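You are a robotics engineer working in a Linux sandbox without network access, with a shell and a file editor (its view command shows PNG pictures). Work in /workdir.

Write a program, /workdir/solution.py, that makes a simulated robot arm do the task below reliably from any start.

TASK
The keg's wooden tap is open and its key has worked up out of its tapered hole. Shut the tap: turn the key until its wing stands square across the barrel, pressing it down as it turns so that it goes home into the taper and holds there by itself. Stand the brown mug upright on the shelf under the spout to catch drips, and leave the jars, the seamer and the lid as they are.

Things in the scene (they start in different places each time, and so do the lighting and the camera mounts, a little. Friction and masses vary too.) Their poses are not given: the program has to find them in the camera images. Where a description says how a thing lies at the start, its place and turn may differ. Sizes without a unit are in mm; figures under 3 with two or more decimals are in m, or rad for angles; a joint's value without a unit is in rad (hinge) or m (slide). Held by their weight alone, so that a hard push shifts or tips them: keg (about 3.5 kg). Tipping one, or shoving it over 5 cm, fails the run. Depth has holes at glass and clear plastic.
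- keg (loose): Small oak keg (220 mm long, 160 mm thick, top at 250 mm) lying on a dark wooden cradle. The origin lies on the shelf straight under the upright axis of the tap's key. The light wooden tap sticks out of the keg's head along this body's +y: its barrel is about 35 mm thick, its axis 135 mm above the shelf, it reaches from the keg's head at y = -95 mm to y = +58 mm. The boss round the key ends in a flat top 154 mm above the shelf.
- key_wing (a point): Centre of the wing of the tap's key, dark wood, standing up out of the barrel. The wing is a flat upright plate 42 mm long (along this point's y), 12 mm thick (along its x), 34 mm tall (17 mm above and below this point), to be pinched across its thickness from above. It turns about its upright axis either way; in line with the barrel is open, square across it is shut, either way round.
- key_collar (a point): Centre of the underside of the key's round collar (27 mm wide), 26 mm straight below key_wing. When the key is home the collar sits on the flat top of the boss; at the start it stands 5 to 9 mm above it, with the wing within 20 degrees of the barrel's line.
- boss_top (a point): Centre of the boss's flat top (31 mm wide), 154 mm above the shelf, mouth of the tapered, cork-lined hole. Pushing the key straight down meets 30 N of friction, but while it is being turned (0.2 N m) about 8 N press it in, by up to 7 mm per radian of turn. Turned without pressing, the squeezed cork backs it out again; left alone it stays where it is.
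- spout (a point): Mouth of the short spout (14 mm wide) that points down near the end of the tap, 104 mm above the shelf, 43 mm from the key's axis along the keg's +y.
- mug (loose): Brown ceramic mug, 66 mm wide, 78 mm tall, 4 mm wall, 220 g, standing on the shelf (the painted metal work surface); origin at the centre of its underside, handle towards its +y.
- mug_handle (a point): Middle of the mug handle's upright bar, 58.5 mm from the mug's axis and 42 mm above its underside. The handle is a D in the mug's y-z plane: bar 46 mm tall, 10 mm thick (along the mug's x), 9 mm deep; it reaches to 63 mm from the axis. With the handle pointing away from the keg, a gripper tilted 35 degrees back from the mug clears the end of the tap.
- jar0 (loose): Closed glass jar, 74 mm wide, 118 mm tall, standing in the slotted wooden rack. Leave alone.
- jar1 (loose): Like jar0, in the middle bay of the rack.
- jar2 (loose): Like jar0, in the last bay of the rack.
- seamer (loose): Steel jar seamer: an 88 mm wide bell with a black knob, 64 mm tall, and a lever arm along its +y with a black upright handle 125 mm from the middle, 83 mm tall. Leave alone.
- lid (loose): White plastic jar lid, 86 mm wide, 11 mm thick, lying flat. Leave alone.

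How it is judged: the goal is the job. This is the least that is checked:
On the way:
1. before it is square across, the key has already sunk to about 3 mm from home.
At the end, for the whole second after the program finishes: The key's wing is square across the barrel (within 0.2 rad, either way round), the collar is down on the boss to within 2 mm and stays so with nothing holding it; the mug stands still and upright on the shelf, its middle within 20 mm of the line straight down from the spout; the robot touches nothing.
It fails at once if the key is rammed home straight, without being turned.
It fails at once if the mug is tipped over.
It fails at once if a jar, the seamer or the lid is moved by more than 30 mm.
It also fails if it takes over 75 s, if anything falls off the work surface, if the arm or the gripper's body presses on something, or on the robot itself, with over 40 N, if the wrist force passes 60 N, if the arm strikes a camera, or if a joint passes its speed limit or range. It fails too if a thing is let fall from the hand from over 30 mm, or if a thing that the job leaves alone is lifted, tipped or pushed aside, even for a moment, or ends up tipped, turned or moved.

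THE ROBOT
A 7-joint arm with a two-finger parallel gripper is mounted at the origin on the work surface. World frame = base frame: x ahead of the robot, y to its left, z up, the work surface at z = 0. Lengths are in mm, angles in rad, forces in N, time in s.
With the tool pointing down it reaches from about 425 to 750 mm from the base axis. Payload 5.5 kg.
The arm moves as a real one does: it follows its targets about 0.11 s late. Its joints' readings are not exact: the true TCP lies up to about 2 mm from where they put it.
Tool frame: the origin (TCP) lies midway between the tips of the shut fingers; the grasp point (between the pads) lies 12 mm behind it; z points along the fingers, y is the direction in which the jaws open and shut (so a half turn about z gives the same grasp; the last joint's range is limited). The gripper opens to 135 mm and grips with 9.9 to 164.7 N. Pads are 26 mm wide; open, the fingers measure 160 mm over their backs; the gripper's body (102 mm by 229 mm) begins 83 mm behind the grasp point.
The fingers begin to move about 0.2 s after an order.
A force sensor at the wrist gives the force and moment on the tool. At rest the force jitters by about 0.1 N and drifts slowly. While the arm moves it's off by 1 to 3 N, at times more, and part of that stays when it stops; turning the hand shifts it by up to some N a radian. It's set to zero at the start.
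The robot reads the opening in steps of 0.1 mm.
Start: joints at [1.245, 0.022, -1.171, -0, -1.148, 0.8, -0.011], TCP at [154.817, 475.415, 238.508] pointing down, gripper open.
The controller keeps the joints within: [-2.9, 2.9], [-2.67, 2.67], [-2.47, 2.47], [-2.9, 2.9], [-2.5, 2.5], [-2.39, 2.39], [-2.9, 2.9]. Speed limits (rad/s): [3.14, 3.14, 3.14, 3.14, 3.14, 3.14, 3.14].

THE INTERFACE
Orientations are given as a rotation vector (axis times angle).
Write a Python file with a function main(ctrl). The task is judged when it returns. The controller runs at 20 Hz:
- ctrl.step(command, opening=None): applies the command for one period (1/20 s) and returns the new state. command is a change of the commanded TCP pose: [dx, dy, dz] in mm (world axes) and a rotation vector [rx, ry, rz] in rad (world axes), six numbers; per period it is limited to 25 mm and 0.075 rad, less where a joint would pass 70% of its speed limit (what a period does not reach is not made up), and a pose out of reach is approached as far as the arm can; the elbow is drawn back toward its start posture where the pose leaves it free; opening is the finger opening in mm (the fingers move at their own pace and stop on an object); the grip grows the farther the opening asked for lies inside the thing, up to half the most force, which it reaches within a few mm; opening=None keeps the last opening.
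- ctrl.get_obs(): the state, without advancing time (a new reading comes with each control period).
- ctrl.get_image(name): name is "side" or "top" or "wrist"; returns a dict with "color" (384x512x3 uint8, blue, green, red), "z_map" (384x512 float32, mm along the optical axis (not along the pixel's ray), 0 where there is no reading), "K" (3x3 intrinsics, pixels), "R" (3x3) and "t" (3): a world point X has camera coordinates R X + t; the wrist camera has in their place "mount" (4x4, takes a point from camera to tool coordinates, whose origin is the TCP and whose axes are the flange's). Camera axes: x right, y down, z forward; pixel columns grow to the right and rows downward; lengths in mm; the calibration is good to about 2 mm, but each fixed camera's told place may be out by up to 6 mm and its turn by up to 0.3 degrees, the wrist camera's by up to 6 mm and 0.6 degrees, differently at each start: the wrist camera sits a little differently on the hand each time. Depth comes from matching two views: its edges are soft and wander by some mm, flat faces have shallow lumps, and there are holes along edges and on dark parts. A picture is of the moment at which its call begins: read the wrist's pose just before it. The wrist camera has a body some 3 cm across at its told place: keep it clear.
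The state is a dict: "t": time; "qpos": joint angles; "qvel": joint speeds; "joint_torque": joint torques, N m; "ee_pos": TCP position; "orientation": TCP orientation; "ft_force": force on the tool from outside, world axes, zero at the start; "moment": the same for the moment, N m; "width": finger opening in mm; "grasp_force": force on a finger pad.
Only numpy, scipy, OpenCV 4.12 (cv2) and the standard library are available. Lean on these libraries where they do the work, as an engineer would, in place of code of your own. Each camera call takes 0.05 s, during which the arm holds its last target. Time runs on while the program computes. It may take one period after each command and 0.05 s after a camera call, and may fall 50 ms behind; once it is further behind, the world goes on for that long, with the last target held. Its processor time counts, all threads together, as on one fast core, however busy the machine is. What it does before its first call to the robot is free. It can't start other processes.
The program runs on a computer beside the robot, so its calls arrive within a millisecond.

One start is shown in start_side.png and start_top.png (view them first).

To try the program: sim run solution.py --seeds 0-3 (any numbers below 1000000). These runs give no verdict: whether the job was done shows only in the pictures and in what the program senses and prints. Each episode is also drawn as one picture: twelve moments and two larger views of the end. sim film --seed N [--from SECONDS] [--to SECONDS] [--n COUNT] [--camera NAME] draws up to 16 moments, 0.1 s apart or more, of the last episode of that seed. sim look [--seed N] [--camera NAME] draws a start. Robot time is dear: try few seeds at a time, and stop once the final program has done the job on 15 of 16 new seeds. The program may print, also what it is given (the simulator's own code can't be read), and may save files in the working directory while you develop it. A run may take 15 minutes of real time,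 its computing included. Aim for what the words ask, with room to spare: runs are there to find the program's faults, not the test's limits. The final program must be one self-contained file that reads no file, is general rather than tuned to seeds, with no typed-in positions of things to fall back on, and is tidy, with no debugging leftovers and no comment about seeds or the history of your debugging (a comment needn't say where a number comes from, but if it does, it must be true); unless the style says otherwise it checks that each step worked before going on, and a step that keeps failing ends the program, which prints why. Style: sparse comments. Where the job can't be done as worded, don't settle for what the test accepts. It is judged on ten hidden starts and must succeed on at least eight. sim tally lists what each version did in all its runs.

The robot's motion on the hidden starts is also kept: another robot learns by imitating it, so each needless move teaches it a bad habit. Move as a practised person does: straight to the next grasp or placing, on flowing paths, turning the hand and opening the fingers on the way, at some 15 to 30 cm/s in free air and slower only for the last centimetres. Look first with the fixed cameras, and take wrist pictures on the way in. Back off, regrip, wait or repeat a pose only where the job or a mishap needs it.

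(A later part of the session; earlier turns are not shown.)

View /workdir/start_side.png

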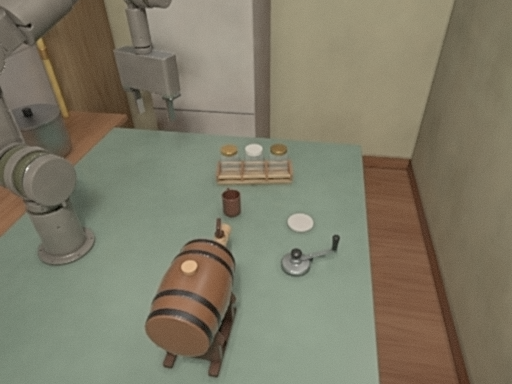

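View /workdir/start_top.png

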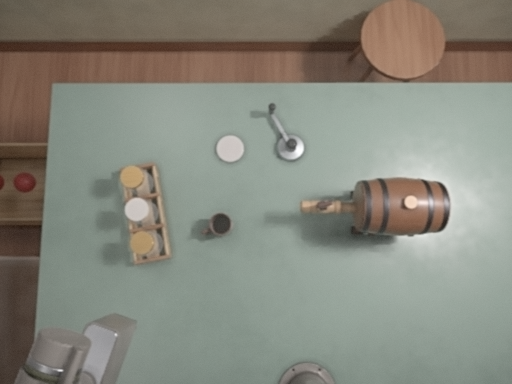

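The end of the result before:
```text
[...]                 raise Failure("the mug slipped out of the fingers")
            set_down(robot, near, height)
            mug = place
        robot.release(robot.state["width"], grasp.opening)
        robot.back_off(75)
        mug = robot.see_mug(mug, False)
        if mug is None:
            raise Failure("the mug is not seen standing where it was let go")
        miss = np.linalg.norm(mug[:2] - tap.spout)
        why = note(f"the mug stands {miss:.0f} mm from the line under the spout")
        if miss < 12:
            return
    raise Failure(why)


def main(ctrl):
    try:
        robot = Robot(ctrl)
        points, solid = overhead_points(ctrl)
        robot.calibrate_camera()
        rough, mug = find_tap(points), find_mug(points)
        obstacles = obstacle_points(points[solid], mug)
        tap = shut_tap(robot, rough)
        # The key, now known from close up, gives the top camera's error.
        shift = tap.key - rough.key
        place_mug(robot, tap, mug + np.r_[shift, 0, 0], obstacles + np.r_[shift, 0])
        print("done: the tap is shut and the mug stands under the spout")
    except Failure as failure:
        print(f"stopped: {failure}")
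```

```bash
cd /workdir; sim run solution.py --seeds 100-107 | sed 's/(forces smoothed.*limit)//'
```

```text
seed 100: ran (16.66 s, 0.21 s of it while the program computed)
  peaks : {'wrist_N': 15.4, 'joint_speed': 0.4}
  printed:
    the key is -0.2 mm from home and 0.03 rad from square
    the mug stands 1 mm from the line under the spout
    done: the tap is shut and the mug stands under the spout
seed 101: ran (16.3 s)
  peaks : {'wrist_N': 16.77, 'joint_speed': 0.28}
  printed:
    the key is 0.2 mm from home and 0.02 rad from square
    the mug stands 1 mm from the line under the spout
    done: the tap is shut and the mug stands under the spout
seed 102: ran (14.6 s)
  peaks : {'wrist_N': 15.15, 'joint_speed': 0.37}
  printed:
    the key is 0.1 mm from home and 0.01 rad from square
    the mug stands 1 mm from the line under the spout
    done: the tap is shut and the mug stands under the spout
seed 103: ran (15.9 s)
  peaks : {'wrist_N': 19.76, 'joint_speed': 0.41}
  printed:
    the key is -0.1 mm from home and 0.03 rad from square
    the mug stands 0 mm from the line under the spout
    done: the tap is shut and the mug stands under the spout
seed 104: ran (15.05 s)
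  peaks : {'wrist_N': 15.33, 'joint_speed': 0.3}
  printed:
    the key is -0.3 mm from home and 0.02 rad from square
    the mug stands 2 mm from the line under the spout
    done: the tap is shut and the mug stands under the spout
seed 105: ran (15.65 s)
  peaks : {'wrist_N': 15.29, 'joint_speed': 0.26}
  printed:
    the key is 0.0 mm from home and 0.01 rad from square
    the mug stands 0 mm from the line under the spout
    done: the tap is shut and the mug stands under the spout
seed 106: ran (14.05 s)
  peaks : {'wrist_N': 17.52, 'joint_speed': 0.37}
  printed:
    the key is 0.6 mm from home and 0.01 rad from square
    the mug stands 1 mm from the line under the spout
    done: the tap is shut and the mug stands under the spout
seed 107: ran (14.9 s)
  peaks : {'wrist_N': 14.94, 'joint_speed': 0.54}
  printed:
    the key is 0.3 mm from home and 0.04 rad from square
    the mug stands 2 mm from the line under the spout
    done: the tap is shut and the mug stands under the spout
seed 100 drawn, picture: /workdir/pics/film_30_100.png
seed 101 drawn, picture: /workdir/pics/film_30_101.png
seed 102 drawn, picture: /workdir/pics/film_30_102.png
seed 103 drawn, picture: /workdir/pics/film_30_103.png
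seed 104 drawn, picture: /workdir/pics/film_30_104.png
seed 105 drawn, picture: /workdir/pics/film_30_105.png
seed 106 drawn, picture: /workdir/pics/film_30_106.png
seed 107 drawn, picture: /workdir/pics/film_30_107.png
8 run
```

```bash
cd /workdir; cat > m.py <<'E'
import cv2,glob,sys,numpy as np
T=[cv2.resize(cv2.imread(glob.glob(f'pics/film_*_{s}.png')[0])[675:],None,fx=.7,fy=.7,interpolation=cv2.INTER_AREA) for s in range(int(sys.argv[1]),int(sys.argv[1])+8)]
cv2.imwrite('pics/d.png',np.vstack([np.hstack(T[i:i+2]) for i in range(0,8,2)]))
E
python3 m.py 100; sim film --seed 100 --from 7 --to 15.5 --n 16 --camera top
```

View /workdir/pics/d.png

```text
picture: /workdir/pics/part_0_100.png
```

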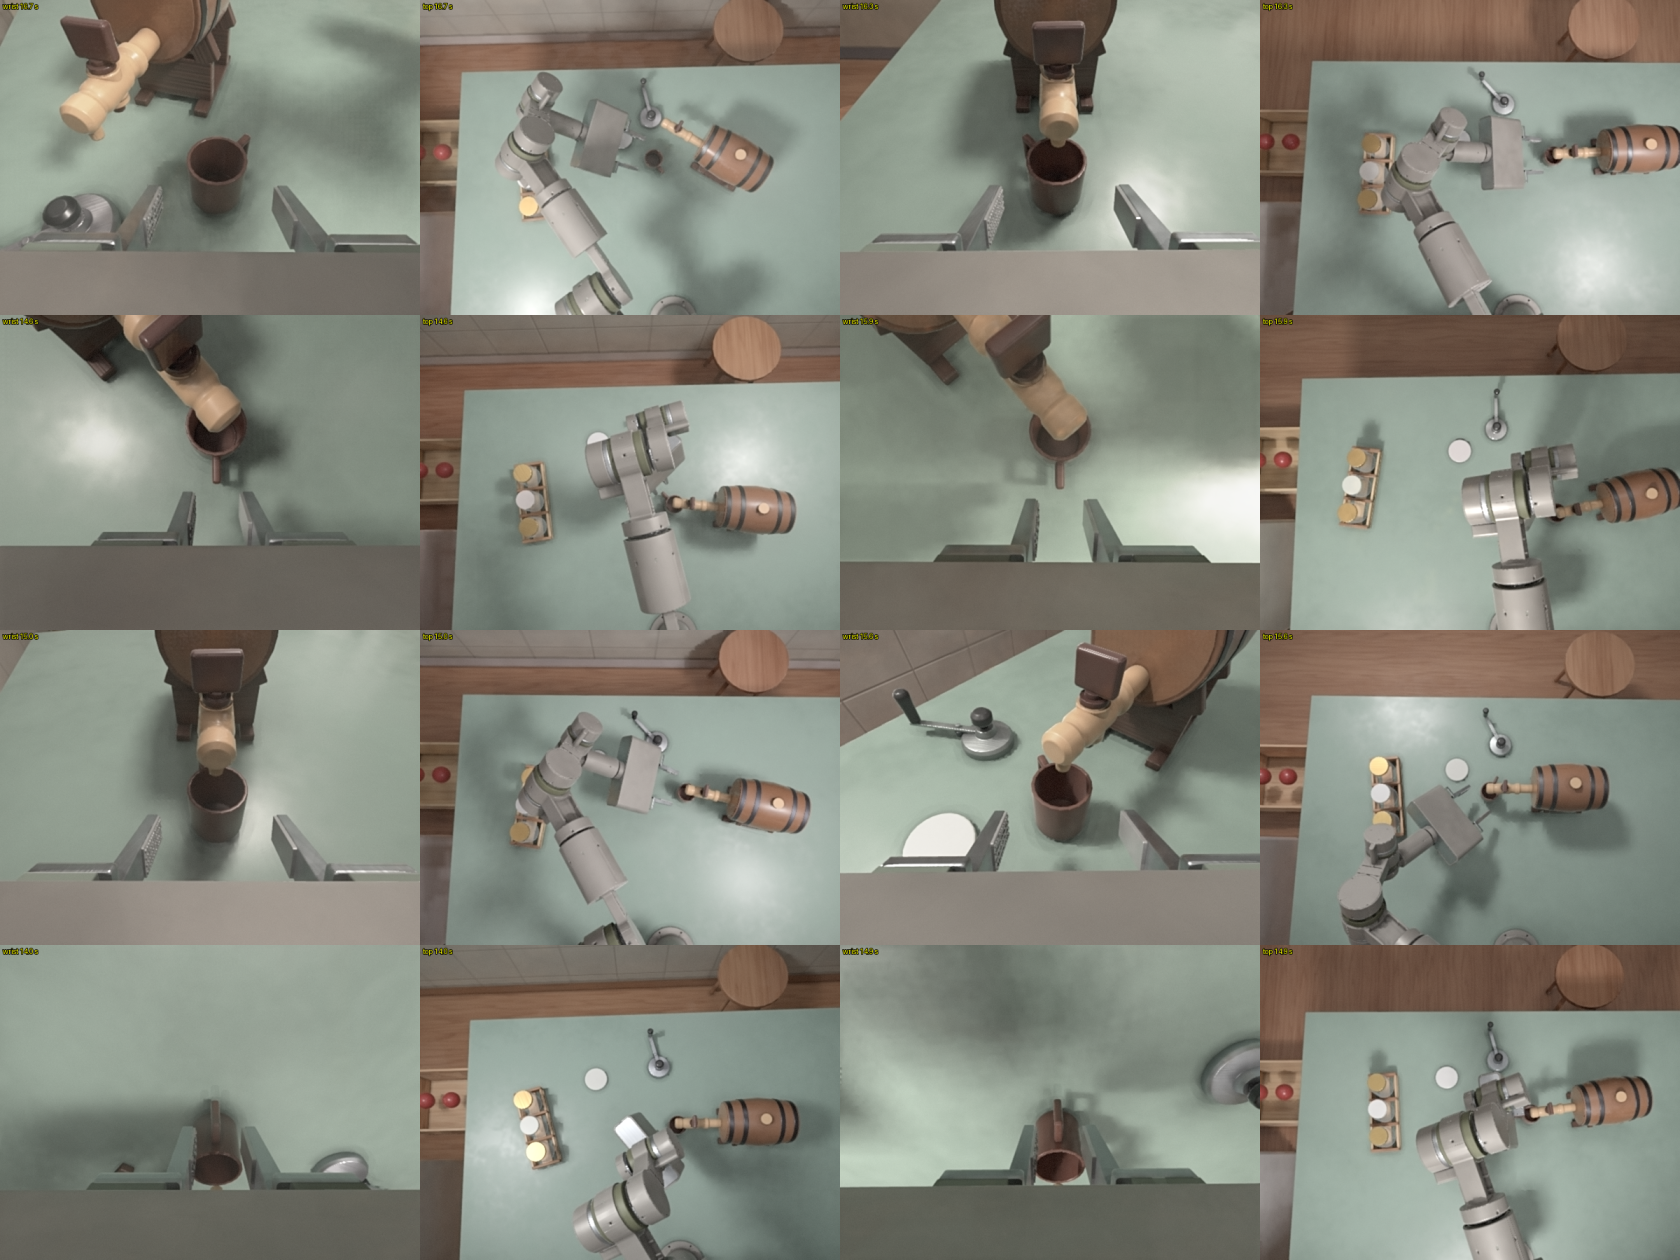

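View /workdir/pics/part_0_100.png

View /workdir/pics/film_30_100.png

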